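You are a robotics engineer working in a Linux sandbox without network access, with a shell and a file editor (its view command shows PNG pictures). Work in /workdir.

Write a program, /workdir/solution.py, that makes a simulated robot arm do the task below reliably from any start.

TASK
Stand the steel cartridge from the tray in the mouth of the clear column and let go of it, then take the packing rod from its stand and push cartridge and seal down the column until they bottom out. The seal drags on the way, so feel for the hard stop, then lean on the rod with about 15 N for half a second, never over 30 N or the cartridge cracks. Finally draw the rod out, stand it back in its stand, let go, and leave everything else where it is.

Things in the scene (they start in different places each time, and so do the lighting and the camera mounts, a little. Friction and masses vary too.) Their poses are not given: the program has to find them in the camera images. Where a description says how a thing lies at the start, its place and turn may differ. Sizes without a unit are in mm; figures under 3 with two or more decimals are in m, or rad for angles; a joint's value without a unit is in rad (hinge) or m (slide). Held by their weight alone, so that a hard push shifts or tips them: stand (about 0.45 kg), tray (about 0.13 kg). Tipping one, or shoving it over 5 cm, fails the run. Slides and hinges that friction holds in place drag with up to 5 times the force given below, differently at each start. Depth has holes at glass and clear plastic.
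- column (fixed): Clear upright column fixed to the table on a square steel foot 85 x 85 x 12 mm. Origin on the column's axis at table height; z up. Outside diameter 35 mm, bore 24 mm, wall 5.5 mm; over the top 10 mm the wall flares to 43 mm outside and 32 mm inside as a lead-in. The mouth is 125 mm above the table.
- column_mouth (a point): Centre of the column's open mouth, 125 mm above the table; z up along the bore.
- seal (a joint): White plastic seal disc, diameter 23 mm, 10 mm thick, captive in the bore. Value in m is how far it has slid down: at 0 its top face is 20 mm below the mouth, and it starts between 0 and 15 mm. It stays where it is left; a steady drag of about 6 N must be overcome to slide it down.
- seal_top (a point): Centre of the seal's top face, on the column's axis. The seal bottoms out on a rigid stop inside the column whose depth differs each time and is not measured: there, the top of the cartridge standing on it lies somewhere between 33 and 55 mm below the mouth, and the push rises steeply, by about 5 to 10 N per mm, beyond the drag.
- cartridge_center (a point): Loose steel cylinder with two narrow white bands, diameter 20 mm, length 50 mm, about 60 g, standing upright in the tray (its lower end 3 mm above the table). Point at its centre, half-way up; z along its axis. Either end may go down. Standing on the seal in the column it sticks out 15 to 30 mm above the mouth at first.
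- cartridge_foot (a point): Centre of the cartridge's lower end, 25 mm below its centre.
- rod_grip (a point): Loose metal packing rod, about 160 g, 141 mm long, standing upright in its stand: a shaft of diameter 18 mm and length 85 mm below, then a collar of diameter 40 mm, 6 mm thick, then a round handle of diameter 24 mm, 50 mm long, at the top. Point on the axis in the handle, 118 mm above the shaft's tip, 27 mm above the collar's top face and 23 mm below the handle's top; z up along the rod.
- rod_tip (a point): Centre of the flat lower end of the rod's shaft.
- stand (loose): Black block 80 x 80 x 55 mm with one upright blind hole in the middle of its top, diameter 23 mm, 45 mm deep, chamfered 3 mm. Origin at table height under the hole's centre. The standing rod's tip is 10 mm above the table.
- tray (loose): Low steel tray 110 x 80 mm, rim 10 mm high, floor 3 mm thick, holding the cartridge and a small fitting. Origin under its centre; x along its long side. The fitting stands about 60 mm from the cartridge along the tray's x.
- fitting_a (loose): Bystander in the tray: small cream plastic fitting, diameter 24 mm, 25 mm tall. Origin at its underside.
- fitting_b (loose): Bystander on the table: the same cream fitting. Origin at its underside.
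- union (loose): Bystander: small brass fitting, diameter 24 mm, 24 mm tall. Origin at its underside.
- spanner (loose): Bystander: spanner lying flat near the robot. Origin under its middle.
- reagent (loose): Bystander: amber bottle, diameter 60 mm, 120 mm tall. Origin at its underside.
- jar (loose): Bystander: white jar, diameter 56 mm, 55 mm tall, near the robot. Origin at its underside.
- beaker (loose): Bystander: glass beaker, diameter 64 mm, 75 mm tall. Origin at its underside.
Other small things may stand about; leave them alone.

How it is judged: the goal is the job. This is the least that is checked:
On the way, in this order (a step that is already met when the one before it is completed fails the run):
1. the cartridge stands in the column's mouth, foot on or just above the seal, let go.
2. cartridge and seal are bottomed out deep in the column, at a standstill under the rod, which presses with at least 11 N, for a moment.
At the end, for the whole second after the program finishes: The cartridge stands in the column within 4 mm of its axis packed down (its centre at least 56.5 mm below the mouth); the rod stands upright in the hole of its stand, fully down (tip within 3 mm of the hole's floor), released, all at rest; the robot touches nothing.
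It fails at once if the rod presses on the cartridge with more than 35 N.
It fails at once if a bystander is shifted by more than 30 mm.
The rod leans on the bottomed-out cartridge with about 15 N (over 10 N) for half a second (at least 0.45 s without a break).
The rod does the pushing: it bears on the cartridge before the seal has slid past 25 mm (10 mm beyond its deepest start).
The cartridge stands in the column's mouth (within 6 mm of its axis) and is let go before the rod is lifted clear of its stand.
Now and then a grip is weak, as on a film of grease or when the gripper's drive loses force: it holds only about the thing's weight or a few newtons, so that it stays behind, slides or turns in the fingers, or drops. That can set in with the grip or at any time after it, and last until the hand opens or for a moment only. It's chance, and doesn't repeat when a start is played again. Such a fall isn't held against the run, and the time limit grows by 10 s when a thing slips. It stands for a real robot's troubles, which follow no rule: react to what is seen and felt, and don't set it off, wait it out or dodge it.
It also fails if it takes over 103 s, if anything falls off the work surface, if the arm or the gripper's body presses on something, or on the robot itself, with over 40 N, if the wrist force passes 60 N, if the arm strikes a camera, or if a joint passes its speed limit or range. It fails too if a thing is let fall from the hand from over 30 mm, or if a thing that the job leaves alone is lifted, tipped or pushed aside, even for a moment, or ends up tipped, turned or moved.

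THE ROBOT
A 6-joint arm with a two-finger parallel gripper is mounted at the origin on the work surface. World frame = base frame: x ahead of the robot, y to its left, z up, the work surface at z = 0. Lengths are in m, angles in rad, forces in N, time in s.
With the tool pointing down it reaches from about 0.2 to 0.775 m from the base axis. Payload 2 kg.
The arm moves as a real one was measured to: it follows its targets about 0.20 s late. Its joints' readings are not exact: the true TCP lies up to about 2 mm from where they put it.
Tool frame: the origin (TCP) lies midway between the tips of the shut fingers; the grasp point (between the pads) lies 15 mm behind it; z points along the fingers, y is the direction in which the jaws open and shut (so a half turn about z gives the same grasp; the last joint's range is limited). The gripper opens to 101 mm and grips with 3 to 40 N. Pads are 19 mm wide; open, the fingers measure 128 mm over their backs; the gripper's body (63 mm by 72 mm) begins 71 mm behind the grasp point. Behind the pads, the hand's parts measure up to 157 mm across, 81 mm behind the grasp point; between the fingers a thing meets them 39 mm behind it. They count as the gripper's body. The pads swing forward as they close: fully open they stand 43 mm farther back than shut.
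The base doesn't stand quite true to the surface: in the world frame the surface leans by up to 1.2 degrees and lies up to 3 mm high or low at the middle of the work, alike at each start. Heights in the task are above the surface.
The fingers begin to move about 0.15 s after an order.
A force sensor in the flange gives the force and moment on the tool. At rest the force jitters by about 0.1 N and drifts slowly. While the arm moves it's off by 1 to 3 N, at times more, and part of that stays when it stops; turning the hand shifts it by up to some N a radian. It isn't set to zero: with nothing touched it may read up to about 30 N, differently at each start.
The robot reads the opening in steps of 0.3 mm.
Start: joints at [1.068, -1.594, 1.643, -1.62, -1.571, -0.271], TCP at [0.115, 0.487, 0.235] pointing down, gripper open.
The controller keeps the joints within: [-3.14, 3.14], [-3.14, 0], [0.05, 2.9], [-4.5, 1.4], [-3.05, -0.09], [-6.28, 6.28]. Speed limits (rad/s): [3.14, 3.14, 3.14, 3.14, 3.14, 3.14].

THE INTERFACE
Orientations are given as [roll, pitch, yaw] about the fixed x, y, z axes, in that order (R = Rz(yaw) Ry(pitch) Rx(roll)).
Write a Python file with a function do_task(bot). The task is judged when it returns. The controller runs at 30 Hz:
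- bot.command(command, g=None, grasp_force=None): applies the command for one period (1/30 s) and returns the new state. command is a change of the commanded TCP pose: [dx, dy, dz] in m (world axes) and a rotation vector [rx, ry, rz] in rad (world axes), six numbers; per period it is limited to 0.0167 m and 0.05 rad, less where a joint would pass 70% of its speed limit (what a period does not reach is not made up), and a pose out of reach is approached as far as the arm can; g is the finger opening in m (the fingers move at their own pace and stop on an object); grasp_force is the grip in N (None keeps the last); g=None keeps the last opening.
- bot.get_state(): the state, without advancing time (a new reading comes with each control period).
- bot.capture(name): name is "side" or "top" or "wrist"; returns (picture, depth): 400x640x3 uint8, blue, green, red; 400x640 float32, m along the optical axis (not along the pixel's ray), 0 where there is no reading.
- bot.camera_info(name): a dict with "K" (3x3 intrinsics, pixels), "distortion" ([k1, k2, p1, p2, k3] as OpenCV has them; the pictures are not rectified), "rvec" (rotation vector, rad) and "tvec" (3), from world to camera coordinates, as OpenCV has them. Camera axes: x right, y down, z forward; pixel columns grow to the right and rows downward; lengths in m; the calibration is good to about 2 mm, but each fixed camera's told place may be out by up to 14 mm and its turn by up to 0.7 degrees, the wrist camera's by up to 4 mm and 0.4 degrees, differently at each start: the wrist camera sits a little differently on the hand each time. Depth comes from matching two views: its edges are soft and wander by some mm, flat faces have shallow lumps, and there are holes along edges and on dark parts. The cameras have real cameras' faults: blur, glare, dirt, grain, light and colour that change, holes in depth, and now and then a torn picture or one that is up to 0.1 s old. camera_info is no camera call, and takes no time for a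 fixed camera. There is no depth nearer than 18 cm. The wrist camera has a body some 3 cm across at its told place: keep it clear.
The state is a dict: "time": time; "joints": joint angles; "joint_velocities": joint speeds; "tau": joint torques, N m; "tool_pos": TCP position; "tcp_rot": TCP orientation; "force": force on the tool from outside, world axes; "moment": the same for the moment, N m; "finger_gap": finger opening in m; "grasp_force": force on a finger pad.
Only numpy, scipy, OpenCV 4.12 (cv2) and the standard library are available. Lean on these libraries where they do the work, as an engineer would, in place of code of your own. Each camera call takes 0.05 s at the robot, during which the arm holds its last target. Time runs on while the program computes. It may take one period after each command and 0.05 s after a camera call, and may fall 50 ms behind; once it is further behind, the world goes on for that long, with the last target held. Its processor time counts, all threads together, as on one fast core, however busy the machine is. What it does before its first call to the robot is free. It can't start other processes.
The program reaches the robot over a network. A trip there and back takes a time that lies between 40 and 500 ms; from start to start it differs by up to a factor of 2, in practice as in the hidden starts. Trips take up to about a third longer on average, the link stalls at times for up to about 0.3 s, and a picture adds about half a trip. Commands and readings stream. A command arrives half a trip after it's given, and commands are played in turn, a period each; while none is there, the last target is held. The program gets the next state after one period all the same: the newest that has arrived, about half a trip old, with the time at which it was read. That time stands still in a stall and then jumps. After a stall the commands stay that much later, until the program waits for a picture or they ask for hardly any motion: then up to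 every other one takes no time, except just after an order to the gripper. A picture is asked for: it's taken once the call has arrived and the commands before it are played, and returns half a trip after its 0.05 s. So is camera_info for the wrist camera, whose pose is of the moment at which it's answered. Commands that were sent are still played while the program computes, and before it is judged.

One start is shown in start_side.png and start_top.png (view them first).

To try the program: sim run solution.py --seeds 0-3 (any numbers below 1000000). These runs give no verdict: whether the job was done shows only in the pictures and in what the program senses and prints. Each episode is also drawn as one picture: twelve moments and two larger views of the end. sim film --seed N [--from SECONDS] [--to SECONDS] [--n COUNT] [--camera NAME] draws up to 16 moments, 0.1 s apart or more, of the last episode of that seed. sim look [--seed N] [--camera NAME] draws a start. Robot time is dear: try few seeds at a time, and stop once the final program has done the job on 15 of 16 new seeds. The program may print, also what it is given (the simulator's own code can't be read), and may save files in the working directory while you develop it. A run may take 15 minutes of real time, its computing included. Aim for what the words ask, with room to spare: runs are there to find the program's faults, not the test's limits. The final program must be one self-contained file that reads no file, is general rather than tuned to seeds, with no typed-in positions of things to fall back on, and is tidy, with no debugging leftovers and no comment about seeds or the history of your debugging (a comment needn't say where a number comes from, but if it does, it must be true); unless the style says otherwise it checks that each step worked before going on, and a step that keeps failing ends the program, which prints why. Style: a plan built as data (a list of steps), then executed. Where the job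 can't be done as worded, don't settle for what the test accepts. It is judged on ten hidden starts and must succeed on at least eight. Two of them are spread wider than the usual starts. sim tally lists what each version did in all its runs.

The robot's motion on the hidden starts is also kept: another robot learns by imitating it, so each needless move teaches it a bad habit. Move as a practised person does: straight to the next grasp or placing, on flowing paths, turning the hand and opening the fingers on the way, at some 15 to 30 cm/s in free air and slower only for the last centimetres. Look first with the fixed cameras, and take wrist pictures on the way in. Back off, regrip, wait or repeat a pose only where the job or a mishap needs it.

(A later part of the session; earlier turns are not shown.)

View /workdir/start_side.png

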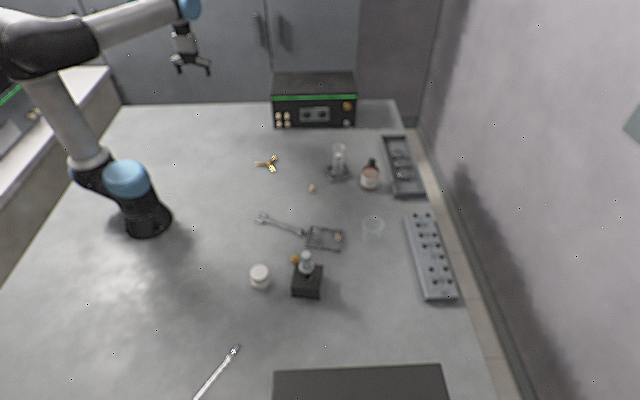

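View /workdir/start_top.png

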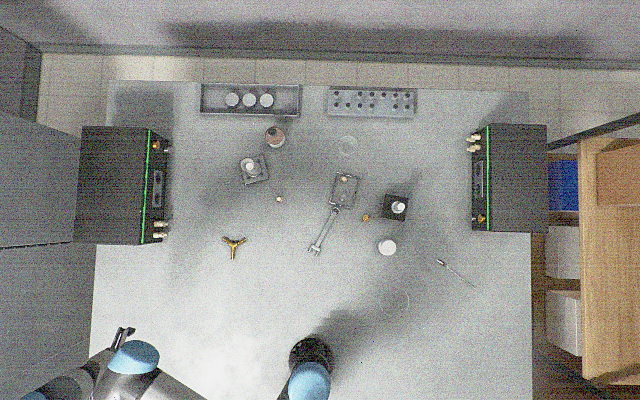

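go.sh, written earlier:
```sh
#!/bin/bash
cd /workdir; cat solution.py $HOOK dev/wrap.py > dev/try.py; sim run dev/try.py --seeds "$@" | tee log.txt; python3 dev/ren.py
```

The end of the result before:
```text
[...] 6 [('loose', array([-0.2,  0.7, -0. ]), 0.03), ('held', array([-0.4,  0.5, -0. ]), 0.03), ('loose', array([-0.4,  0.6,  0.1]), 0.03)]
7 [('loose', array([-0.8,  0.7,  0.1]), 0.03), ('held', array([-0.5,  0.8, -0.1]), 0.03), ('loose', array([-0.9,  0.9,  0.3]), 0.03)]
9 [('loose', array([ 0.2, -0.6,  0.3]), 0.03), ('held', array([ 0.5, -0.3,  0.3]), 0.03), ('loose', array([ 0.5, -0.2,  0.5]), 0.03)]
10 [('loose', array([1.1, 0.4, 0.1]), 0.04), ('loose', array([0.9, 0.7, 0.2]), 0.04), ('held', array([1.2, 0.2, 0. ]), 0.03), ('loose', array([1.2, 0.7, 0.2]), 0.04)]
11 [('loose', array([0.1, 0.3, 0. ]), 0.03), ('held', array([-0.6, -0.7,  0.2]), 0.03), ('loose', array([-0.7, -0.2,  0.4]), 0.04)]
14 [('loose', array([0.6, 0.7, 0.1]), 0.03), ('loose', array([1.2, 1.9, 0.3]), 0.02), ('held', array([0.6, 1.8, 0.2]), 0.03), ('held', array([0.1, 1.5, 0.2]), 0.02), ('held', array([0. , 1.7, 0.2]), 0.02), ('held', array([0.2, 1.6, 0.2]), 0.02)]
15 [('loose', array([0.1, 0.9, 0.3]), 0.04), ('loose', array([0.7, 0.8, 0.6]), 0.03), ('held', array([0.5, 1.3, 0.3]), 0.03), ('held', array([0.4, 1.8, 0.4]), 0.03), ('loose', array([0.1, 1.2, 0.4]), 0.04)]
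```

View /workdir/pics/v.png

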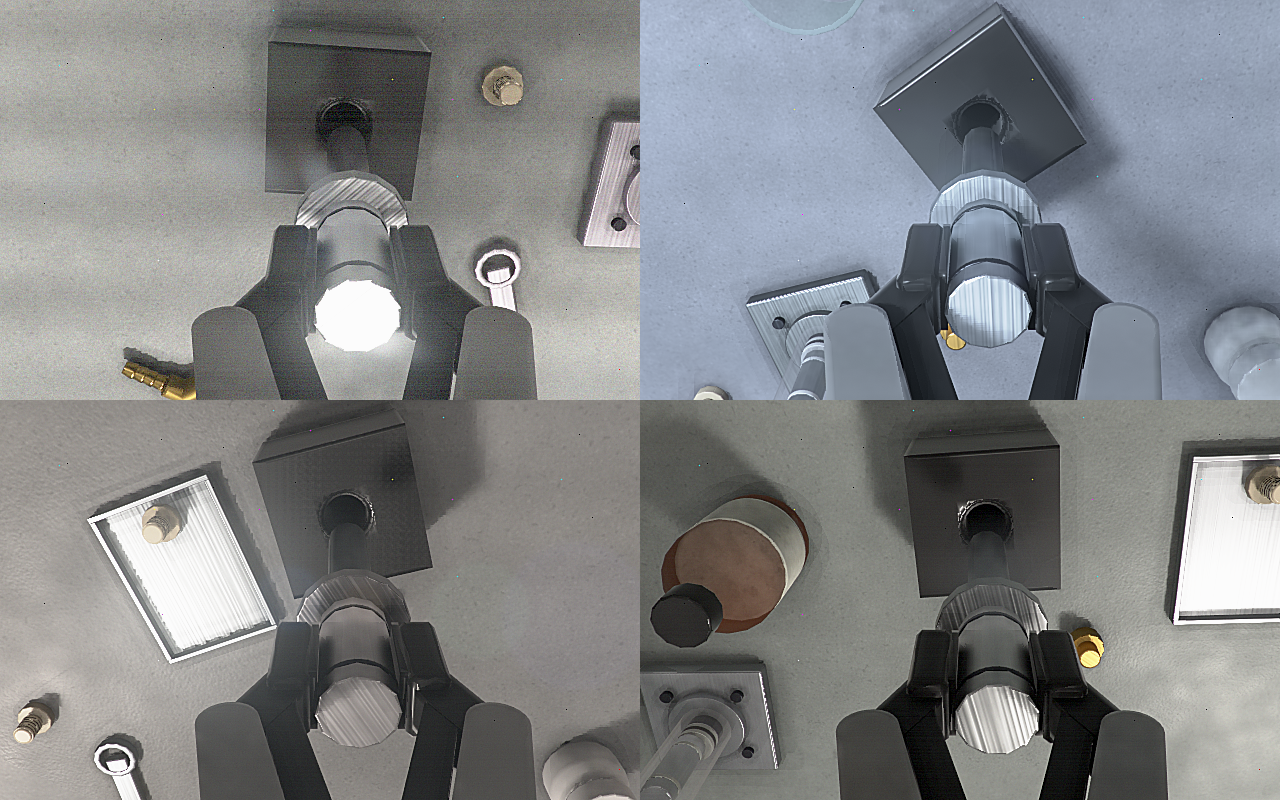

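```bash
cd /workdir; cat > /tmp/e.py <<'E'
import sys;sys.path.insert(0,'/workdir/dev');from ed import edit
edit([
('TURN, BRAKING = 1.2, 0.3','TURN, TILT, BRAKING = 1.2, 0.65, 0.3'),
('''            times.append(times[-1] + max(np.linalg.norm(pose.p - poses[-1].p) / speed,
                                         (pose.r * poses[-1].r.inv()).magnitude() / TURN, 1e-4))
''','''            turn = (pose.r * poses[-1].r.inv()).as_rotvec()
            times.append(times[-1] + max(np.linalg.norm(pose.p - poses[-1].p) / speed,
                                         np.linalg.norm(turn) / TURN, np.hypot(*turn[:2]) / TILT, 1e-4))
'''),
('''        speed = INSERT if self.hold.up[2] < -0.97 else TOUCH

        def pace(z):
            return slowing((0, APPROACH), (z - entry, speed), (z - goal.p[2] - 0.002, TOUCH))

        if any(push > BLOCKED_FORCE for push in arm.lower(goal, entry, pace, arm.force)):
            arm.back_off()
        arm.wait(lambda: arm.pose.p[2] < arm.target.p[2] + 0.001, 0.8)
        return arm.pose.apply(self.hold.foot)[2]
''','''        zero, wary = arm.force, self.slantwise

        def pace(z):
            speed = INSERT if not wary else TOUCH / 2 if z > entry - 0.013 else TOUCH
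            return slowing((0, APPROACH), (z - entry, speed), (z - goal.p[2] - 0.002, TOUCH))

        ahead = 0.006 * unit(np.cross(goal.r.apply([0, 1, 0]), UP))
        for offset in (0, ahead, -ahead, np.cross(ahead, UP), np.cross(UP, ahead)):
            if wary and arm.target.p[2] < entry:
                arm.move((Pose(at_height(arm.target.p, entry - 0.002), goal.r), INSERT),
                         (Pose(at_height(goal.p + offset, entry - 0.002), goal.r), INSERT))
                arm.settle()
            if not any(push > BLOCKED_FORCE for push in arm.lower(goal.moved(offset), entry, pace, zero)):
                break
            arm.back_off()
            if arm.pose.p[2] < entry - 0.018:
                break
            wary = True
        arm.wait(lambda: arm.pose.p[2] < arm.target.p[2] + 0.001, 0.8)
        return arm.pose.apply(self.hold.foot)[2]
'''),
('''        """Lower the held thing into a bore, to a pose or until it is blocked. Returns its foot's height."""''',
'''        """Lower the held thing into a bore, feeling about if it lands on the rim. Returns its foot's height."""'''),
('''    def cartridge_top(self):''','''    @property
    def slantwise(self):
        return self.hold.up[2] > -0.97

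    def cartridge_top(self):'''),
('if self.hold.up[2] > -0.97:  # held slantwise after a fall: the stand rights it','if self.slantwise:  # after a fall: the stand rights it'),
('''        self.carry_over(self.hole, HOLE_DEPTH + CLEARANCE)
''','''        self.update_hole(self.carry_over(self.hole, HOLE_DEPTH + CLEARANCE))
'''),
('''    def likely_places(''','''    def update_hole(self, view):
        hole = find_hole(view, self.hole)
        if hole is not None:
            self.hole = hole

    def likely_places('''),
('''        self.find(thing)
        if not self.in_stand(self.resting[thing]):
            self.pick(thing)
''','''        view = self.find(thing)
        self.update_hole(view)
        if not self.in_stand(self.resting[thing]):
            self.grasp(thing, view)
'''),
('''            beside = points[flat_distance(points, pose.p) > 0.055]
''','''            beside = points[(flat_distance(points, pose.p) > 0.055) | (points[:, 2] > pose.p[2] + 0.065)]
'''),
('''        for pose, _ in sorted(options, key=cost):
            if within_reach(pose) and within_reach(pose.moved(rise * UP)):
                return pose
        raise Mishap("the place is out of reach")
''','''        costs = [cost(option) for option in options]
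        for k in np.argsort(costs):
            pose = options[k][0]
            if costs[k] < COLLISION_COST and within_reach(pose) and within_reach(pose.moved(rise * UP)):
                return pose
        raise Mishap("the place is out of reach or leaves no room for the hand")
'''),
('''TRIES = 5
''','''TRIES = 5
COLLISION_COST = 60.0  # a pose that is priced higher would touch something
'''),
('2 * bool(k)','4 * bool(k)'),
('((0, 0, 4.0), (0.002, 0.002, 1.0), (0.006, 0, 0.3))','((0, 0, 18.0), (0.002, 0.002, 1.0), (0.006, 0, 0.3))'),
('''        grasp = self.choose(options[:90], thing.opening, 0.05)
''','''        grasp = self.choose(options, thing.opening, 0.05)
'''),
('''        options = sorted(((pose, drawback + min(crowding(pose))) for pose, drawback in options), key=lambda o: o[1])
''','''        options = [(pose, drawback + min(crowding(pose))) for pose, drawback in options]
'''),
('''            stands = top[2] > thing.length - 0.01
''','''            stands = top[2] > thing.length - 0.01
'''),
('print("GRASP", crowding(grasp),','print("   GRASP", np.round(crowding(grasp), 1),'),
])
E
python3 /tmp/e.py; python3 dev/mkhook.py 2 0.08 0.15 > dev/h.py; HOOK=dev/h.py dev/go.sh 14;  python3 dev/mkhook.py 1 0.08 0.16 > dev/h.py; HOOK=dev/h.py dev/go.sh 16-18
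```

```text
seed 14: ran (57.53 s, 1.07 s of it while the program computed)
  peaks (forces smoothed over 0.04 s; joint_speed as a share of its limit): {'wrist_N': 18.67, 'joint_speed': 0.44}
  printed:
       seen 3.7 cartridge [0.5187 0.3009 0.0029] [-0.01  0.01  1.  ]
       GRASP [0. 1.] [ 0.  0. -1.] [0.94 0.35 0.  ] [0.5183 0.3012 0.0399]
       hold 9.0 [-0.2  0.4  0.3] [ 0.  0. -1.] [ 0.   -0.01 -1.  ]
       seen 12.9 rod [ 0.4591 -0.0776  0.0099] [ 0. -0.  1.]
       GRASP [0.6 1.6] [-0. -0. -1.] [ 0.91 -0.42  0.  ] [ 0.4592 -0.0782  0.1129]
       hold 17.1 [ 0.1 -0.4  0.5] [ 0.  0. -1.] [ 0.  0. -1.]
    DRAG 12.0 peak 20.308127711495473 depth 50.5
    INJECT 28.4583 [ 0.516 -0.337  0.245]
     29.3 s  stand the rod in its stand: the rod slipped out of the hand
       seen 39.4 rod [ 0.4889 -0.26    0.0079] [-0.14  0.98  0.13]
       GRASP [1.7 1.7] [ 0.03 -0.18 -0.98] [ 0.13 -0.97  0.18] [ 0.4731 -0.1449  0.0198]
       hold 44.8 [1.1 2.  2.8] [-0.95  0.   -0.31] [-0.94 -0.02 -0.33]
       seen 56.1 rod [ 0.4608 -0.0783  0.01  ] [ 0.01 -0.    1.  ]
     56.1 s  done
    /workdir/data/r_951091491.pkl
seed 14 drawn, picture: /workdir/pics/film_38_14.png
1 run
seed 16: ran (63.71 s, 0.66 s of it while the program computed)
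  peaks (forces smoothed over 0.04 s; joint_speed as a share of its limit): {'wrist_N': 23.34, 'joint_speed': 0.56}
  printed:
       seen 4.6 cartridge [ 0.6     0.0157 -0.    ] [-0.01 -0.02  1.  ]
       GRASP [0. 1.] [ 0.  0. -1.] [ 0.97 -0.23 -0.  ] [0.5995 0.0147 0.037 ]
       hold 8.3 [ 0.2 -1.   0.3] [-0. -0. -1.] [ 0.    0.03 -1.  ]
       seen 12.9 rod [0.4833 0.2943 0.0087] [ 0. -0.  1.]
       GRASP [0. 1.] [ 0.  0. -1.] [0.94 0.35 0.  ] [0.4837 0.2941 0.1117]
    INJECT 15.6167 [0.488 0.284 0.182]
     16.4 s  pack the cartridge down: the rod slipped out of the hand
       seen 18.3 rod [0.4994 0.1609 0.0064] [ 0.14 -0.98  0.12]
       GRASP [0. 1.] [-0.08  0.61 -0.79] [-0.11  0.78  0.61] [0.5153 0.0473 0.0177]
       hold 25.2 [0.2 1.  0.2] [-0.71  0.   -0.7 ] [-0.71 -0.   -0.71]
       seen 35.2 rod [0.4839 0.2958 0.0085] [ 0.   -0.01  1.  ]
       GRASP [0. 1.] [-0.  0. -1.] [0.94 0.33 0.  ] [0.484  0.2947 0.1115]
     37.4 s  pack the cartridge down: the grip on the rod gave way
       seen 39.0 rod [0.4845 0.2944 0.0087] [-0. -0.  1.]
       GRASP [0.6 1.6] [-0.  0. -1.] [0.94 0.33 0.  ] [0.4843 0.294  0.1117]
       hold 44.1 [-0.2 -0.1  0.5] [ 0. -0. -1.] [ 0.  0. -1.]
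    DRAG 7.1 peak 25.07820091522678 depth 52.4
       hold 58.9 [-0.2  0.1  0. ] [ 0.  0. -1.] [ 0.01  0.   -1.  ]
       seen 62.2 rod [0.4832 0.2943 0.0089] [0. 0. 1.]
     62.2 s  done
    /workdir/data/r_145490425.pkl
seed 17: stopped at 94.45 s: the program stopped with an error, or used up its computing time (94.45 s, 4.84 s of it while the program computed)
  peaks (forces smoothed over 0.04 s; joint_speed as a share of its limit): {'wrist_N': 4.78, 'joint_speed': 0.43}
  printed:
    Traceback (most recent call last):
      File "/workdir/dev/try.py", line 1251, in do_task
        _pk.dump(dict(s0=s0,log=b.log,pics=b.pics,info=b.info,calls=_calls),open(f,'wb'))
        ~~~~~~~~^^^^^^^^^^^^^^^^^^^^^^^^^^^^^^^^^^^^^^^^^^^^^^^^^^^^^^^^^^^^^^^^^^^^^^^^^
    OSError: [Errno 27] File too large
       seen 5.2 cartridge [ 0.5007 -0.2218  0.0026] [0. 0. 1.]
       GRASP [0. 1.] [-0. -0. -1.] [ 0.81 -0.58  0.  ] [ 0.5008 -0.2217  0.0396]
      7.5 s  stand the cartridge in the column: the grip on the cartridge gave way
       seen 8.9 cartridge [ 0.4999 -0.2217  0.0025] [0.01 0.   1.  ]
       GRASP [0. 1.] [-0. -0. -1.] [ 0.81 -0.58  0.  ] [ 0.5006 -0.2216  0.0395]
       hold 13.1 [-0.1 -0.2  0.5] [ 0.  0. -1.] [ 0.01  0.02 -1.  ]
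       seen 16.8 rod [ 0.584 -0.008  0.01 ] [-0.  0.  1.]
       GRASP [0. 1.] [-0.  0. -1.] [ 0.97 -0.23 -0.  ] [ 0.5839 -0.0074  0.113 ]
    INJECT 19.3583 [ 0.587 -0.006  0.161]
     20.2 s  pack the cartridge down: the rod slipped out of the hand
     37.8 s  pack the cartridge down: the rod is nowhere to be seen
     55.3 s  pack the cartridge down: the rod is nowhere to be seen
     75.0 s  pack the cartridge down: the rod is nowhere to be seen
     94.4 s  pack the cartridge down: the rod is nowhere to be seen
    Stopped: could not pack the cartridge down in 5 tries.
    /workdir/data/r_292697988.pkl
seed 18: ran (68.74 s, 1.12 s of it while the program computed)
  peaks (forces smoothed over 0.04 s; joint_speed as a share of its limit): {'wrist_N': 20.88, 'joint_speed': 0.4}
  printed:
       seen 6.0 cartridge [ 0.6183 -0.1722  0.0052] [-0.01  0.01  1.  ]
       GRASP [0. 1.] [ 0.  0. -1.] [ 0.91 -0.42  0.  ] [ 0.6177 -0.1718  0.0422]
       hold 11.3 [ 0.4 -0.5  0.4] [ 0.  0. -1.] [-0.    0.01 -1.  ]
       seen 15.8 rod [ 0.6066 -0.0322  0.0119] [-0. -0.  1.]
       GRASP [0.6 1.6] [ 0.  0. -1.] [ 0.97 -0.23 -0.  ] [ 0.6065 -0.0325  0.1149]
    INJECT 18.4083 [ 0.609 -0.031  0.165]
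     19.3 s  pack the cartridge down: the rod slipped out of the hand
       seen 21.6 rod [0.6139 0.08   0.0096] [0.08 0.99 0.13]
       GRASP [0. 1.] [-0.02 -0.19 -0.98] [-0.08 -0.98  0.19] [0.6237 0.1958 0.0207]
       hold 27.7 [-0.5  0.6  1.6] [-0.95 -0.   -0.31] [-0.95 -0.01 -0.32]
       seen 39.3 rod [ 0.6078 -0.0337  0.012 ] [-0. -0.  1.]
       GRASP [0.6 1.6] [ 0.  0. -1.] [ 0.48 -0.88 -0.  ] [ 0.6077 -0.0343  0.115 ]
     41.6 s  pack the cartridge down: the grip on the rod gave way
       seen 43.8 rod [ 0.6084 -0.0329  0.0121] [-0.   -0.01  1.  ]
       GRASP [0. 1.] [ 0.  0. -1.] [ 0.96 -0.28  0.  ] [ 0.6077 -0.0338  0.1151]
       hold 48.4 [ 0.2 -0.2  0.5] [ 0.  0. -1.] [-0.  0. -1.]
    DRAG 12.3 peak 21.603989910384875 depth 54.7
       hold 63.4 [-0.1  0.3  0. ] [-0.  0. -1.] [ 0. -0. -1.]
       seen 67.3 rod [ 0.6067 -0.032   0.0121] [-0.  0.  1.]
     67.3 s  done
    /workdir/data/r_136434866.pkl
seed 16 drawn, picture: /workdir/pics/film_41_16.png
seed 17 drawn, picture: /workdir/pics/film_41_17.png
seed 18 drawn, picture: /workdir/pics/film_41_18.png
3 run
```

```bash
cd /workdir; rm -f data/r17.pkl; python3 dev/pl.py 16:34:62 18:38:66; python3 dev/re_.py 14 | grep rod; python3 dev/ch.py 14;  python3 dev/tb.py 18 41.1 41.8; python3 dev/tb.py 16 44 58 6
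```

View /workdir/pics/p.png

View /workdir/pics/film_41_17.png

View /workdir/pics/v.png

```text
14 find_loose rod ['g0.53', 'y0.61/n0.06', 'c0.04'] (array([ 0.4591, -0.0776,  0.0099]), array([ 0., -0.,  1.])) 0.0
14 find_held rod ['g0.24', 'y0.29/n0.04'] (array([ 0.0001, -0.0004,  0.1035]), array([ 0.,  0., -1.])) 0.06
14 find_loose rod ['g0.16'] None 0.0
14 find_loose rod ['g0.30', 'y0.89/n0.08', 'c0.15'] (array([ 0.4889, -0.26  ,  0.0079]), array([-0.14,  0.98,  0.13])) 0.0
14 find_held rod ['g0.32', 'y0.51/n0.06'] (array([0.1131, 0.002 , 0.0359]), array([-0.94, -0.02, -0.33])) 0.06
14 find_loose rod ['g0.52', 'y0.59/n0.06', 'c0.04'] (array([ 0.4608, -0.0783,  0.01  ]), array([ 0.01, -0.  ,  1.  ])) 0.0
14 [] []
14 [array([ 0.478, -0.183,  0.024])] [array([ 0.478, -0.183,  0.024])]
14 [array([ 0.477, -0.165,  0.025])] [array([ 0.477, -0.165,  0.025])]
14 [array([ 0.476, -0.187,  0.021])] [array([ 0.476, -0.187,  0.021])]
41.133 cmd 113.92 z 109.01 [ 3.42 -0.94 -0.08] 0.0 23.5 10.5
41.167 cmd 115.53 z 108.93 [ 3.24 -0.85 -0.4 ] 0.049 23.8 6.9
41.200 cmd 116.60 z 108.89 [ 3.22 -0.86 -0.3 ] 0.049 23.8 5.9
41.233 cmd 117.25 z 108.87 [ 2.99 -1.14 -0.61] 0.049 23.8 5.7
41.267 cmd 117.46 z 108.89 [ 3.36 -0.75 -0.96] 0.049 23.8 5.7
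41.300 cmd 117.46 z 108.93 [ 3.26 -1.03 -1.79] 0.049 23.8 5.6
41.317 cmd 117.46 z 109.03 [ 3.39 -1.14 -1.69] 0.049 23.8 5.6
41.358 cmd 117.46 z 109.46 [ 3.4  -1.24 -1.83] 0.049 23.8 5.6
41.400 cmd 117.46 z 110.35 [ 3.46 -0.54 -1.37] 0.049 23.8 5.6
41.425 cmd 117.46 z 111.06 [ 3.61 -0.27 -0.77] 0.049 23.8 5.6
41.467 cmd 117.46 z 112.41 [ 3.27 -0.67 -0.8 ] 0.049 23.8 5.6
41.500 cmd 117.46 z 113.50 [ 2.92 -0.68 -0.  ] 0.049 25.7 0.0
41.517 cmd 117.46 z 113.98 [ 3.   -1.25 -0.42] 0.049 27.8 0.0
41.558 cmd 117.46 z 115.06 [ 2.96 -0.93  0.07] 0.049 33.0 0.0
41.592 cmd 117.49 z 115.68 [ 3.32 -1.58  0.01] 0.049 37.1 0.0
41.633 cmd 117.66 z 116.25 [ 3.09 -1.56  0.25] 0.049 42.6 0.0
41.658 cmd 118.11 z 116.52 [ 3.36 -1.49  0.09] 0.049 45.6 0.0
41.692 cmd 119.00 z 116.78 [ 3.   -1.79 -0.25] 0.049 48.6 0.0
41.725 cmd 120.46 z 116.97 [ 2.64 -1.64  0.04] 0.049 48.9 0.0
41.767 cmd 122.60 z 117.13 [ 2.88 -1.23 -0.19] 0.049 48.9 0.0
41.792 cmd 125.46 z 117.20 [ 2.85 -1.31 -0.11] 0.049 48.9 0.0
[('find_loose', 0.0), ('find_held', 0.052), ('find_column', 0.02), ('find_loose', 0.0), ('spot_changes', 0.012), ('spot_changes', 0.012), ('find_loose', 0.0), ('find_held', 0.06), ('find_loose', 0.0), ('find_loose', 0.0), ('find_held', 0.071), ('find_column', 0.016), ('find_held', 0.068), ('find_loose', 0.0)]
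44.242 cmd 270.46 z 283.11 [-2.22  2.83 -2.  ] 0.0 22.7 35.3
44.433 cmd 254.25 z 279.25 [-2.92  2.21 -0.53] 0.0 22.7 35.3
44.625 cmd 247.76 z 264.55 [-3.8   3.19 -1.03] 0.0 22.7 35.3
44.625 cmd 241.76 z 264.55 [-3.8   3.19 -1.03] 0.0 22.7 35.3
45.033 cmd 235.76 z 250.05 [-2.8   2.34 -1.31] 0.0 22.7 35.4
45.242 cmd 229.76 z 246.79 [-2.52  3.1   5.27] 0.0 22.7 35.9
45.442 cmd 223.77 z 241.21 [-2.52  2.84  6.37] 0.0 22.7 36.0
45.642 cmd 217.77 z 235.26 [-2.48  2.93  5.05] 0.0 22.7 36.0
45.833 cmd 211.77 z 229.53 [-3.19  3.19  5.44] 0.0 22.7 36.0
46.033 cmd 205.77 z 223.53 [-3.63  2.54  5.29] 0.0 22.7 36.0
46.242 cmd 199.77 z 217.27 [-3.67  2.97  6.16] 0.0 22.7 36.0
46.433 cmd 195.52 z 211.54 [-2.93  3.39  5.59] 0.0 22.7 36.1
46.633 cmd 194.86 z 205.52 [-2.96  3.51  6.45] 0.0 22.7 36.1
46.833 cmd 194.20 z 199.63 [-2.94  3.06  6.13] 0.0 22.7 36.1
47.033 cmd 193.54 z 196.32 [-2.7   3.91  5.88] 0.0 22.7 36.0
47.242 cmd 192.88 z 195.20 [-2.86  3.03  5.12] 0.0 22.7 36.0
47.442 cmd 192.22 z 194.47 [-2.47  3.23  5.54] 0.0 22.7 36.0
47.642 cmd 191.56 z 193.82 [-2.69  3.14  4.91] 0.0 22.7 36.0
47.833 cmd 190.90 z 193.19 [-2.55  2.73  5.01] 0.0 22.7 36.0
48.042 cmd 190.24 z 192.51 [-2.87  3.03  5.36] 0.0 22.7 36.0
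48.225 cmd 189.58 z 191.88 [-2.91  3.54  4.96] 0.0 22.7 36.0
48.442 cmd 188.92 z 191.16 [-2.51  3.19  5.2 ] 0.0 22.7 36.0
48.642 cmd 188.26 z 190.50 [-2.68  2.73  5.24] 0.0 22.7 36.0
48.833 cmd 187.60 z 189.87 [-3.56  2.57  5.37] 0.0 22.7 36.0
49.042 cmd 186.94 z 189.19 [-3.22  2.9   5.6 ] 0.0 22.7 36.0
49.233 cmd 186.28 z 188.54 [-3.48  3.21  5.78] 0.0 22.7 36.0
49.442 cmd 185.62 z 187.87 [-3.47  2.85  4.95] 0.0 22.7 36.0
49.633 cmd 184.96 z 187.25 [-3.85  2.82  4.8 ] 0.0 22.7 36.0
49.842 cmd 184.30 z 186.52 [-3.54  3.58  4.57] 0.0 22.7 36.0
50.033 cmd 183.64 z 185.92 [-3.96  3.31  4.1 ] 0.0 22.7 36.0
50.233 cmd 182.98 z 185.27 [-4.18  2.9   4.15] 0.0 22.7 36.0
50.442 cmd 182.32 z 184.56 [-3.88  2.75  4.4 ] 0.0 22.7 36.0
50.642 cmd 181.66 z 183.91 [-3.72  2.86  3.87] 0.0 22.7 36.0
50.842 cmd 181.00 z 183.26 [-3.64  3.18  4.28] 0.0 22.7 36.0
51.033 cmd 180.34 z 182.60 [-3.79  2.8   4.21] 0.0 22.7 36.0
51.233 cmd 179.68 z 181.97 [-3.41  3.33  3.97] 0.0 22.7 36.0
51.433 cmd 179.02 z 181.27 [-3.04  3.09  4.5 ] 0.0 22.7 36.0
51.633 cmd 178.36 z 180.63 [-2.93  3.01  4.43] 0.0 22.7 36.0
51.842 cmd 177.70 z 179.95 [-2.79  3.49  4.51] 0.0 22.7 36.0
52.042 cmd 177.04 z 179.30 [-3.09  3.26  4.67] 0.0 22.7 36.0
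52.242 cmd 176.38 z 178.63 [-2.93  3.39  4.05] 0.0 22.7 36.0
52.442 cmd 175.72 z 177.97 [-2.65  3.35  4.56] 0.0 22.7 36.0
52.642 cmd 175.06 z 177.29 [-2.92  3.43  4.94] 0.0 22.7 36.0
52.833 cmd 174.40 z 176.66 [-3.32  2.79  4.71] 0.0 22.7 36.0
53.033 cmd 173.74 z 176.03 [-3.25  2.87  4.85] 0.0 22.7 36.0
53.242 cmd 173.08 z 175.33 [-3.07  3.42  4.99] 0.0 22.7 36.0
53.442 cmd 172.42 z 174.67 [-3.06  3.72  5.35] 0.0 22.7 36.0
53.633 cmd 171.76 z 174.02 [-3.12  3.8   5.13] 0.0 22.7 36.0
53.833 cmd 171.10 z 173.81 [-4.43  4.01 11.03] 0.0 22.7 36.6
54.033 cmd 171.82 z 173.68 [-4.09  4.35 16.87] 0.0 22.7 37.2
54.233 cmd 171.82 z 173.55 [-4.6   4.52 22.18] 0.0 22.7 37.8
54.442 cmd 172.05 z 173.57 [-4.78  4.14 21.33] 0.0 22.7 37.9
54.642 cmd 172.28 z 173.62 [-4.55  4.03 19.26] 0.0 22.7 37.8
54.833 cmd 172.43 z 173.67 [-4.2   3.4  17.15] 0.0 22.7 37.5
55.042 cmd 172.53 z 173.70 [-4.06  3.72 15.49] 0.0 22.7 37.3
55.242 cmd 172.58 z 173.71 [-4.46  3.79 14.1 ] 0.0 22.7 37.2
55.442 cmd 172.60 z 173.73 [-4.34  3.47 13.52] 0.0 22.7 37.1
55.633 cmd 174.14 z 173.76 [-4.18  3.8  13.56] 0.0 22.7 37.0
55.833 cmd 192.81 z 173.83 [-4.14  3.62  9.46] 0.0 22.7 36.6
56.033 cmd 222.60 z 179.79 [-3.78  3.38 -2.4 ] 0.0 22.7 35.3
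56.233 cmd 250.08 z 202.40 [-2.78  3.21 -2.45] 0.0 22.7 35.3
56.433 cmd 254.98 z 230.88 [-3.66  2.27 -2.45] 0.0 22.7 35.3
56.633 cmd 246.88 z 250.58 [-2.53  0.33 -0.35] 0.0 22.7 35.3
56.833 cmd 238.58 z 251.06 [-2.28  2.61 -1.23] 0.0 22.7 35.3
57.042 cmd 230.28 z 243.88 [-2.27  1.4  -1.4 ] 0.0 22.7 35.3
57.242 cmd 221.98 z 235.74 [-3.56  0.66 -1.46] 0.0 22.7 35.3
57.442 cmd 213.68 z 227.44 [-2.98  1.8  -1.71] 0.0 22.7 35.3
57.642 cmd 205.38 z 219.15 [-2.29  1.71 -2.17] 0.0 22.7 35.3
57.842 cmd 197.08 z 210.86 [-2.64  2.38 -1.46] 0.0 22.7 35.3
[('find_loose', 0.0), ('find_held', 0.032), ('find_column', 0.008), ('find_loose', 0.0), ('spot_changes', 0.008), ('spot_changes', 0.012), ('find_loose', 0.0), ('find_held', 0.067), ('find_loose', 0.0), ('find_loose', 0.0), ('find_held', 0.055), ('find_column', 0.012), ('find_held', 0.048), ('find_loose', 0.0)]
```

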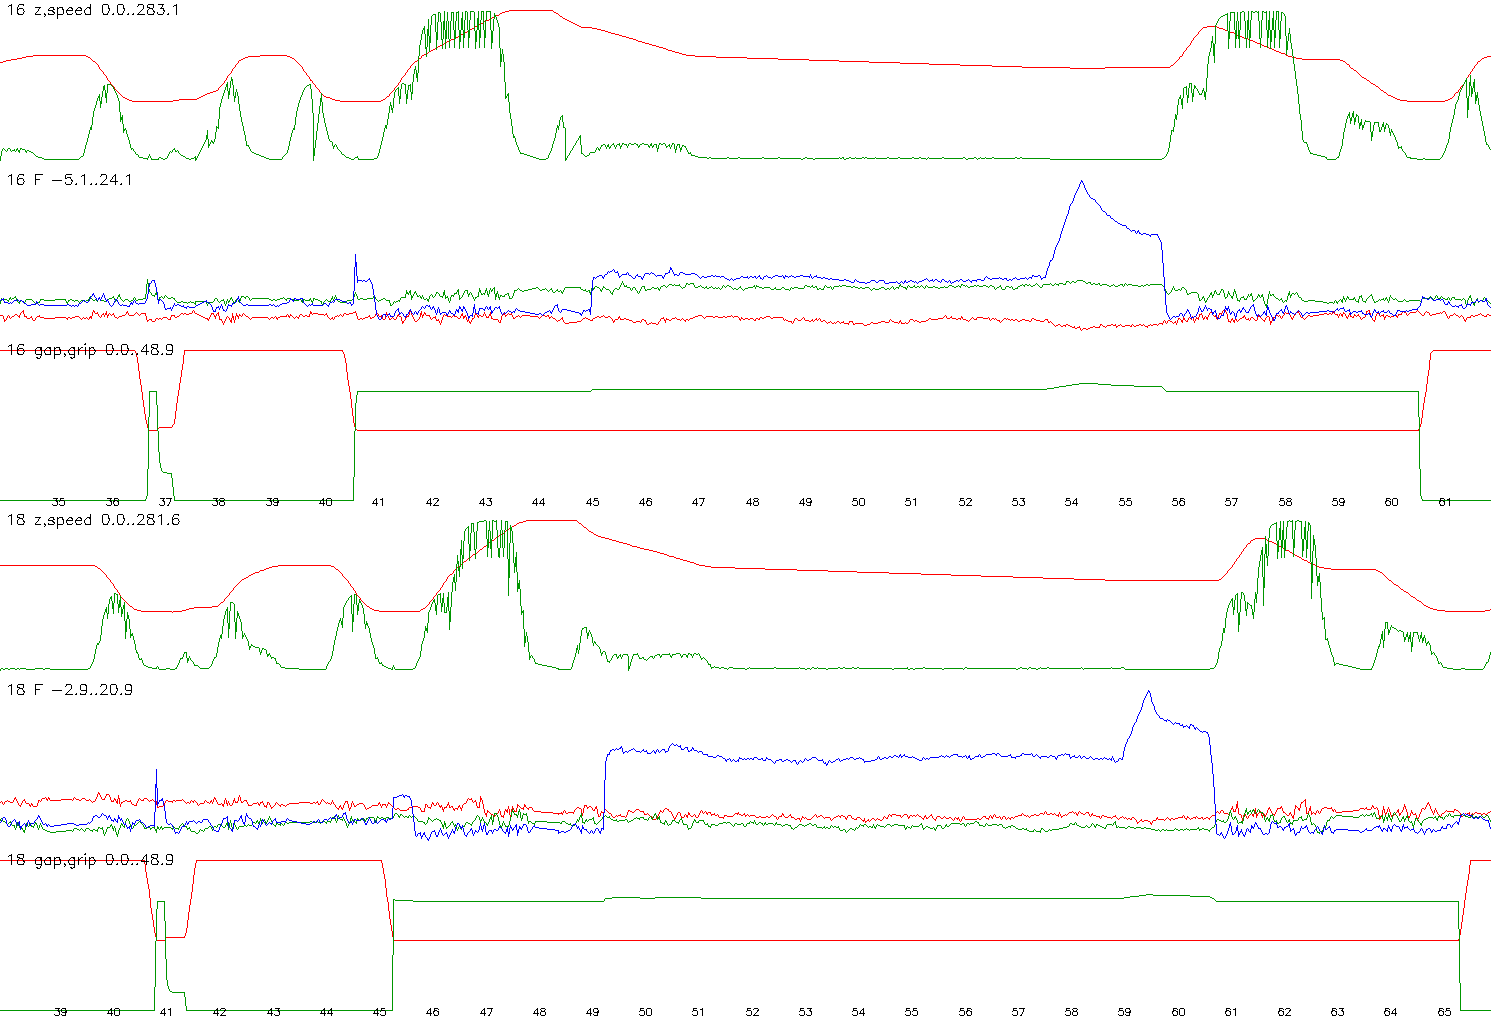

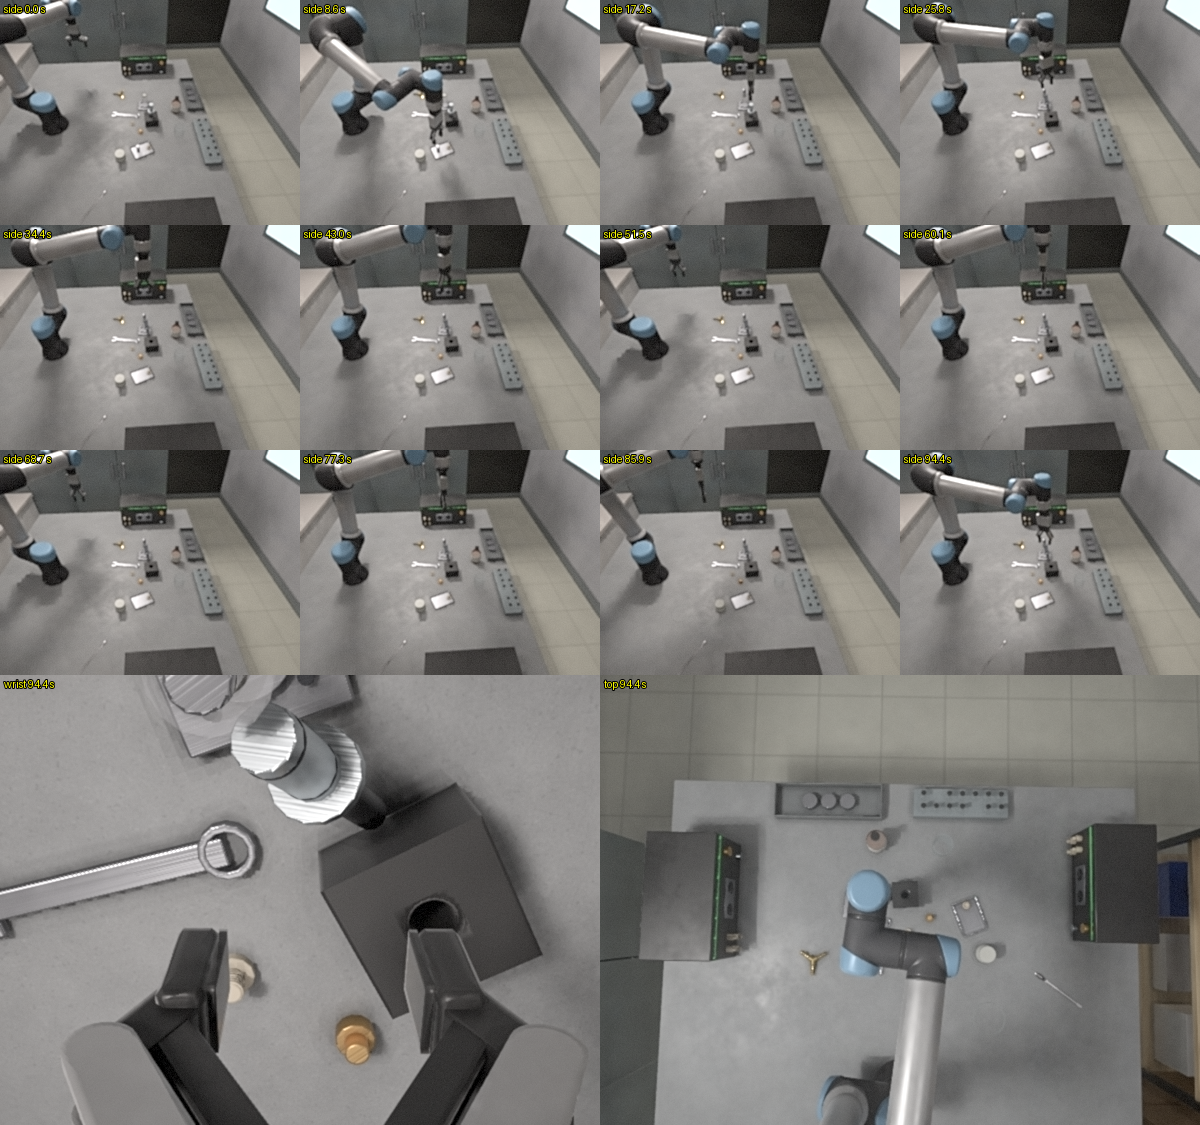

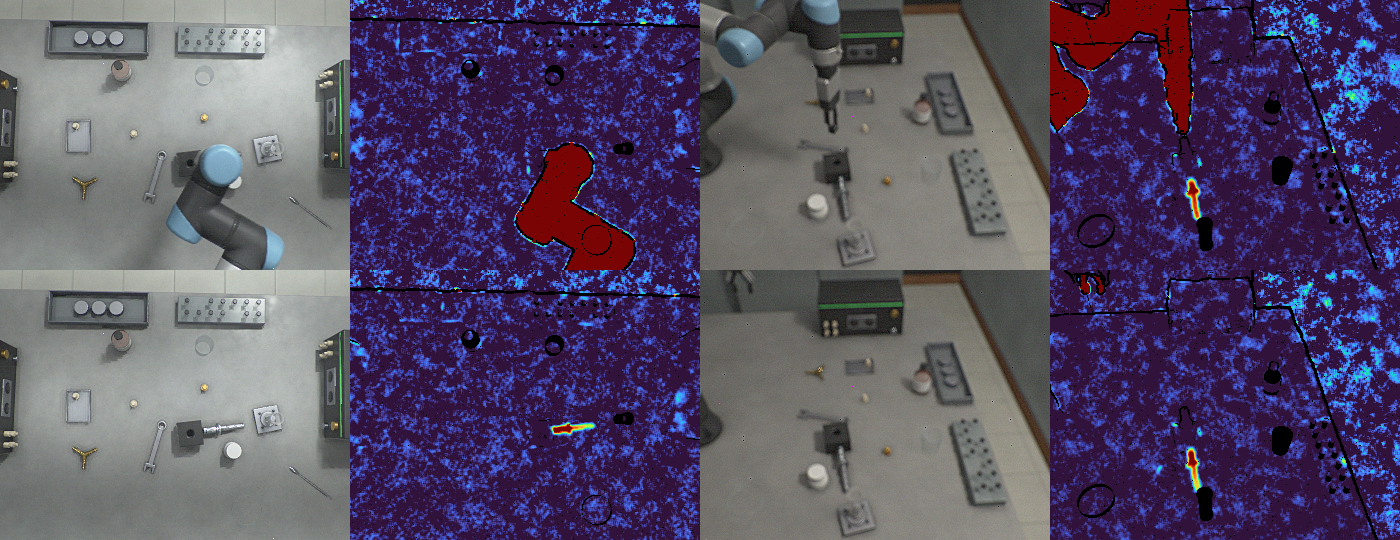

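```bash
cd /workdir; python3 - <<'E'
import pickle,numpy as np
for k in (2,3,4,5,6,7,9,10,11,14,15,16,18):
    o=pickle.load(open('data/r%d.pkl'%k,'rb'));L=o['log'];F=np.array([l[2]['force'][2] for l in L]);t=np.array([l[2]['time'] for l in L])
    lead=np.array([l[2]['tool_pos'][2]-(l[0]+o['s0']['tool_pos'])[2] for l in L])*1e3;j=F.argmax()
    n=0;st=[]
    for d in np.diff(t):
        if d<=0:n+=1
        elif n: st.append(n);n=0
    print(k,'r',np.hypot(*L[j][2]['tool_pos'][:2]).round(2),'lead creep',lead[j-40:j-25].mean().round(2),'max',lead[j-25:j].max().round(2),'lean',lead[j+18].round(2),'stalls',np.bincount(st).tolist())
E
cat > /tmp/e.py <<'E'
import sys;sys.path.insert(0,'/workdir/dev');from ed import edit
edit([
('''        self.time, self.stalled = -1.0, 0
''','''        self.time = -1.0
        self.stalled = 0    # periods for which the readings have stood still
        self.backlog = 0.0  # periods by which the commands run late since a stall
'''),
('''        # Periods that the link has stood still, run down again as the late commands catch up.
        self.stalled = self.stalled + 1 if state["time"] <= self.time else max(self.stalled - 1, 0)
''','''        self.stalled = self.stalled + 1 if state["time"] <= self.time else 0
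        self.backlog = max(self.backlog, self.stalled)
'''),
('''        self.target = target
        self.read(''','''        if abs(change).max() < 1e-6:
            self.backlog = max(self.backlog - 0.5, 0)  # every other idle command takes no time
        self.target = target
        self.read('''),
('''            if not (self.stalled > 1 and speed <= TOUCH):
                z = max(z - speed * DT, goal.p[2])
''','''            if speed <= CREEP and self.pose.p[2] - z > MAX_LEAD or pace(z) < TOUCH and self.backlog > 2:
                self.step()  # feeling one's way needs fresh readings
                yield (self.force - zero)[2]
                continue
            z = max(z - speed * DT, goal.p[2])
'''),
('''        self.arm.read(self.bot.get_state())
        return View''','''        self.arm.backlog = 0.0
        self.arm.read(self.bot.get_state())
        return View'''),
('min(max(self.drag + 2.5, 12.0), FORCE_LIMIT)','min(max(self.drag + 2, 8.5), FORCE_LIMIT)'),
('''            if push < LEAN_FORCE / 2:
                return None
            waiting = arm.stalled or period * DT < LAG
''','''            waiting = arm.backlog > 2 or period * DT < LAG
            if not waiting and (push < LEAN_FORCE / 3 or arm.pose.p[2] < start - 0.0015):
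                return None
'''),
('''        pushes, heights = [], []
''','''        start, pushes, heights = arm.pose.p[2], [], []
'''),
# lost things
('''    return [np.median(now.cloud[labels == k + 1], axis=0).astype(float)
            for k in np.argsort(-sizes)[:3] if sizes[k] >= 18]
''','''    blobs = [now.cloud[labels == k + 1] for k in np.argsort(-sizes)[:3] if sizes[k] >= 18]
    return [at_height(np.median(blob, axis=0), np.percentile(blob[:, 2], 95)).astype(float) for blob in blobs]
'''),
('"""Places where something low has appeared','"""The tops of low things that have appeared'),
('''        """Where the thing's highest point may be: where it was left, then where the fixed cameras see news."""
        if thing in self.resting:
            axis = self.resting[thing]
            yield axis.at(thing.length) if axis.upright else axis.at(thing.length / 2)
''','''        """Yield (top, known to stand): where the thing was left, then where the fixed cameras see news."""
        if thing in self.resting:
            axis = self.resting[thing]
            yield axis.at(thing.length if axis.upright else thing.length / 2), axis.upright
            self.note(thing, None)
'''),
('''            yield from sorted(places, key=lambda place: flat_distance(place, hand))[:3]
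''','''            for place in sorted(places, key=lambda place: flat_distance(place, hand))[:3]:
                yield place, False
'''),
('''        for top in self.likely_places(thing):
            stands = top[2] > thing.length - 0.01
            grasp = top - (thing.length - thing.grip) * UP if stands else at_height(top, 0.17)
''','''        for top, stands in self.likely_places(thing):
            grasp = at_height(top, top[2] - thing.length + thing.grip if stands else max(top[2] + 0.08, 0.18))
'''),
('''    ridges = ridges[np.argsort(flat_distance(ridges, near))[:240]]
    ups = [unit(np.array([np.cos(heading), np.sin(heading), slope]))
           for heading in np.arange(32) * np.pi / 16 for slope in thing.lying_slopes]
    guesses = [Axis(ridge - radius * UP - (start + end) / 2 * up, up)
               for ridge in ridges[::len(ridges) // 60 + 1] for up in ups]
''','''    ups = unit(np.array([[np.cos(heading), np.sin(heading), slope]
                         for heading in np.arange(64) * np.pi / 32 for slope in thing.lying_slopes]))
    feet = (ridges[:, None] - radius * UP - (start + end) / 2 * ups).reshape(-1, 3)
    ups = np.tile(ups, (len(ridges), 1))
    # Only guesses whose back follows the heights that are seen are worth a full comparison.
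    along, thick = np.transpose([(z, r) for a, b, r in thing.parts for z in np.arange(a + 0.003, b, 0.011)])
    backs = feet[:, None] + along[:, None] * ups[:, None] + thick[:, None] * UP
    grid = Grid(near[:2] - 0.18, 0.003, (120, 120))
    misfit = np.minimum(abs(grid.heights(points, floor)[grid.cells(backs)] - backs[..., 2]), 0.008).sum(1)
    guesses = [Axis(feet[k], ups[k]) for k in np.argsort(misfit)[:800]]
'''),
('''    def put_back(self, thing, place):
        """Set a thing that is weakly held down again, at the pose it was lifted from."""
''','''    def regrip(self, thing, place):
        """Set a thing that is weakly held down again and take it afresh, at the pose it was lifted from."""
'''),
('''        self.note(thing, self.taken_from)
        arm.open_from(thing)
''','''        self.note(thing, self.taken_from)
        arm.open_from(thing)
        arm.move((place, INSERT))
        arm.close_on(thing)
        self.note(thing, None)
'''),
('self.put_back(thing, place)','self.regrip(thing, place)'),
('''HALF_PAD = 0.0095
''','''HALF_PAD = 0.0095
MAX_LEAD = 0.0027             # of the target over the hand while it feels for the stop; limits the force
'''),
])
E
python3 /tmp/e.py; sed -i 's/pics=b.pics,info=b.info,calls=_calls/pics=b.pics[:14],info=b.info,calls=_calls[:18]/' dev/wrap.py; python3 dev/re_.py 9 10 11 12 14 15 16 18| grep -v "1\.  \]"
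```

```text
2 r 0.61 lead creep 2.07 max 2.39 lean 1.28 stalls [0, 2, 0, 1, 1]
3 r 0.48 lead creep 1.69 max 1.91 lean 0.91 stalls [0, 0, 1]
4 r 0.68 lead creep 2.1 max 2.51 lean 1.49 stalls [0, 0, 0, 0, 0, 1]
5 r 0.59 lead creep 1.83 max 2.13 lean 1.1 stalls [0, 1, 1]
6 r 0.53 lead creep 1.91 max 2.23 lean 1.06 stalls [0, 0, 1, 1, 1, 1]
7 r 0.55 lead creep 1.79 max 2.08 lean 1.06 stalls [0, 1, 0, 0, 0, 0, 0, 1]
9 r 0.6 lead creep 2.11 max 2.49 lean 1.13 stalls [0, 0, 0, 0, 1]
10 r 0.52 lead creep 1.96 max 2.14 lean 0.96 stalls [0, 2, 0, 2]
11 r 0.63 lead creep 2.18 max 2.52 lean 1.37 stalls []
14 r 0.62 lead creep 2.06 max 2.39 lean 1.28 stalls []
15 r 0.59 lead creep 2.01 max 2.34 lean 1.21 stalls [0, 2, 3, 0, 0, 0, 0, 1]
16 r 0.57 lead creep 2.26 max 2.79 lean 1.22 stalls [0, 0, 0, 1, 1, 0, 0, 1]
18 r 0.71 lead creep 2.61 max 3.05 lean 1.71 stalls [0, 2, 1, 0, 0, 0, 1]
9 find_loose cartridge ['g0.59', 'y0.86/n0.07', 'c0.00'] (array([0.5716, 0.082 , 0.0111]), array([-0.04,  1.  ,  0.  ])) 0.09
9 find_held cartridge ['g0.79', 'y0.85/n0.06'] (array([-0.0325,  0.0023,  0.0219]), array([ 0.84, -0.05, -0.53])) 0.03
10 find_loose cartridge ['g0.75', 'y0.80/n0.16', 'c0.23'] (array([0.5839, 0.1094, 0.0134]), array([-0.45, -0.89, -0.01])) 0.09
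10 find_held cartridge ['g0.78', 'y0.86/n0.03'] (array([-0.0242,  0.    ,  0.0274]), array([ 0.71, -0.  , -0.7 ])) 0.05
11 find_loose cartridge ['g0.62', 'y0.88/n0.08', 'c0.00'] (array([0.6111, 0.0441, 0.0088]), array([-0.1 , -1.  ,  0.01])) 0.1
11 find_held cartridge ['g0.74', 'y0.79/n0.14'] (array([0.031 , 0.0002, 0.007 ]), array([-0.95,  0.01, -0.33])) 0.04
11 find_held rod ['g0.27', 'y0.31/n0.03'] (array([0.    , 0.0001, 0.1034]), array([-0., -0., -1.])) 0.07
11 find_held rod ['g0.28', 'y0.30/n0.02'] (array([-0.0001,  0.0002,  0.1034]), array([ 0., -0., -1.])) 0.05
12 find_loose rod [] None 0.0
12 find_loose rod [] None 0.0
12 find_loose rod ['g0.33', 'y0.46/n0.04'] None 0.0
12 find_loose rod [] None 0.0
12 find_loose rod ['g0.36', 'y0.48/n0.04'] None 0.0
12 find_loose rod [] None 0.0
12 find_loose rod [] None 0.0
12 find_loose rod [] None 0.0
12 find_loose rod ['g0.34', 'y0.44/n0.04'] None 0.0
12 find_loose rod [] None 0.0
12 find_loose rod ['g0.38', 'y0.47/n0.05'] None 0.0
12 find_loose rod [] None 0.0
14 find_loose rod ['g0.53', 'y0.61/n0.06', 'c0.04'] (array([ 0.4591, -0.0776,  0.0099]), array([ 0., -0.,  1.])) 0.0
14 find_held rod ['g0.24', 'y0.29/n0.04'] (array([ 0.0001, -0.0004,  0.1035]), array([ 0.,  0., -1.])) 0.06
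14 find_loose rod ['g0.60', 'y0.88/n0.08', 'c0.17'] (array([ 0.4891, -0.2606,  0.008 ]), array([-0.14,  0.98,  0.13])) 0.0
14 find_loose rod ['g0.52', 'y0.89/n0.06', 'c0.15'] (array([ 0.4887, -0.2601,  0.0079]), array([-0.13,  0.98,  0.13])) 0.0
14 find_held rod ['g0.32', 'y0.51/n0.06'] (array([0.1131, 0.002 , 0.0359]), array([-0.94, -0.02, -0.33])) 0.06
15 find_loose rod ['g0.05'] None 0.0
15 find_loose rod ['g0.31', 'y0.77/n0.08', 'c0.01'] (array([0.5397, 0.0912, 0.0103]), array([ 0.55, -0.83,  0.12])) 0.0
15 find_held rod ['g0.18', 'y0.24/n0.03'] (array([-0.0991, -0.0015,  0.0577]), array([ 0.85,  0.01, -0.52])) 0.07
15 find_held rod ['g0.22', 'y0.25/n0.03'] (array([-0.099 , -0.0014,  0.0578]), array([ 0.85,  0.01, -0.53])) 0.05
16 find_loose rod ['g0.51', 'y0.63/n0.05', 'c0.02'] (array([0.4833, 0.2943, 0.0087]), array([ 0., -0.,  1.])) 0.0
16 find_loose rod ['g0.42', 'y0.78/n0.09', 'c0.00'] (array([0.4994, 0.1607, 0.0066]), array([ 0.14, -0.98,  0.12])) 0.0
16 find_held rod ['g0.54', 'y0.61/n0.06'] (array([0.0841, 0.001 , 0.0792]), array([-0.71, -0.  , -0.71])) 0.07
16 find_loose rod ['g0.61', 'y0.62/n0.05', 'c0.03'] (array([0.4845, 0.2944, 0.0087]), array([-0., -0.,  1.])) 0.0
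16 find_held rod ['g0.25', 'y0.29/n0.02'] (array([-0.0002, -0.0001,  0.1035]), array([ 0.,  0., -1.])) 0.06
16 find_loose rod ['g0.49', 'y0.64/n0.03', 'c0.03'] (array([0.4832, 0.2943, 0.0089]), array([0., 0., 1.])) 0.0
18 find_loose rod ['g0.55', 'y0.64/n0.03', 'c0.03'] (array([ 0.6066, -0.0322,  0.0119]), array([-0., -0.,  1.])) 0.0
18 find_loose rod ['g0.44', 'y0.79/n0.08', 'c0.00'] (array([0.6139, 0.08  , 0.0096]), array([0.08, 0.99, 0.13])) 0.0
18 find_held rod ['g0.32', 'y0.38/n0.04'] (array([0.1115, 0.0006, 0.0347]), array([-0.95, -0.01, -0.32])) 0.06
18 find_loose rod ['g0.46', 'y0.62/n0.05', 'c0.03'] (array([ 0.6078, -0.0337,  0.012 ]), array([-0., -0.,  1.])) 0.0
18 find_held rod ['g0.28', 'y0.30/n0.02'] (array([ 0.0002, -0.0002,  0.1035]), array([-0.,  0., -1.])) 0.07
18 find_held rod ['g0.24', 'y0.29/n0.04'] (array([0.    , 0.0001, 0.1035]), array([ 0., -0., -1.])) 0.07
18 find_loose rod ['g0.52', 'y0.64/n0.05', 'c0.03'] (array([ 0.6067, -0.032 ,  0.0121]), array([-0.,  0.,  1.])) 0.0
```

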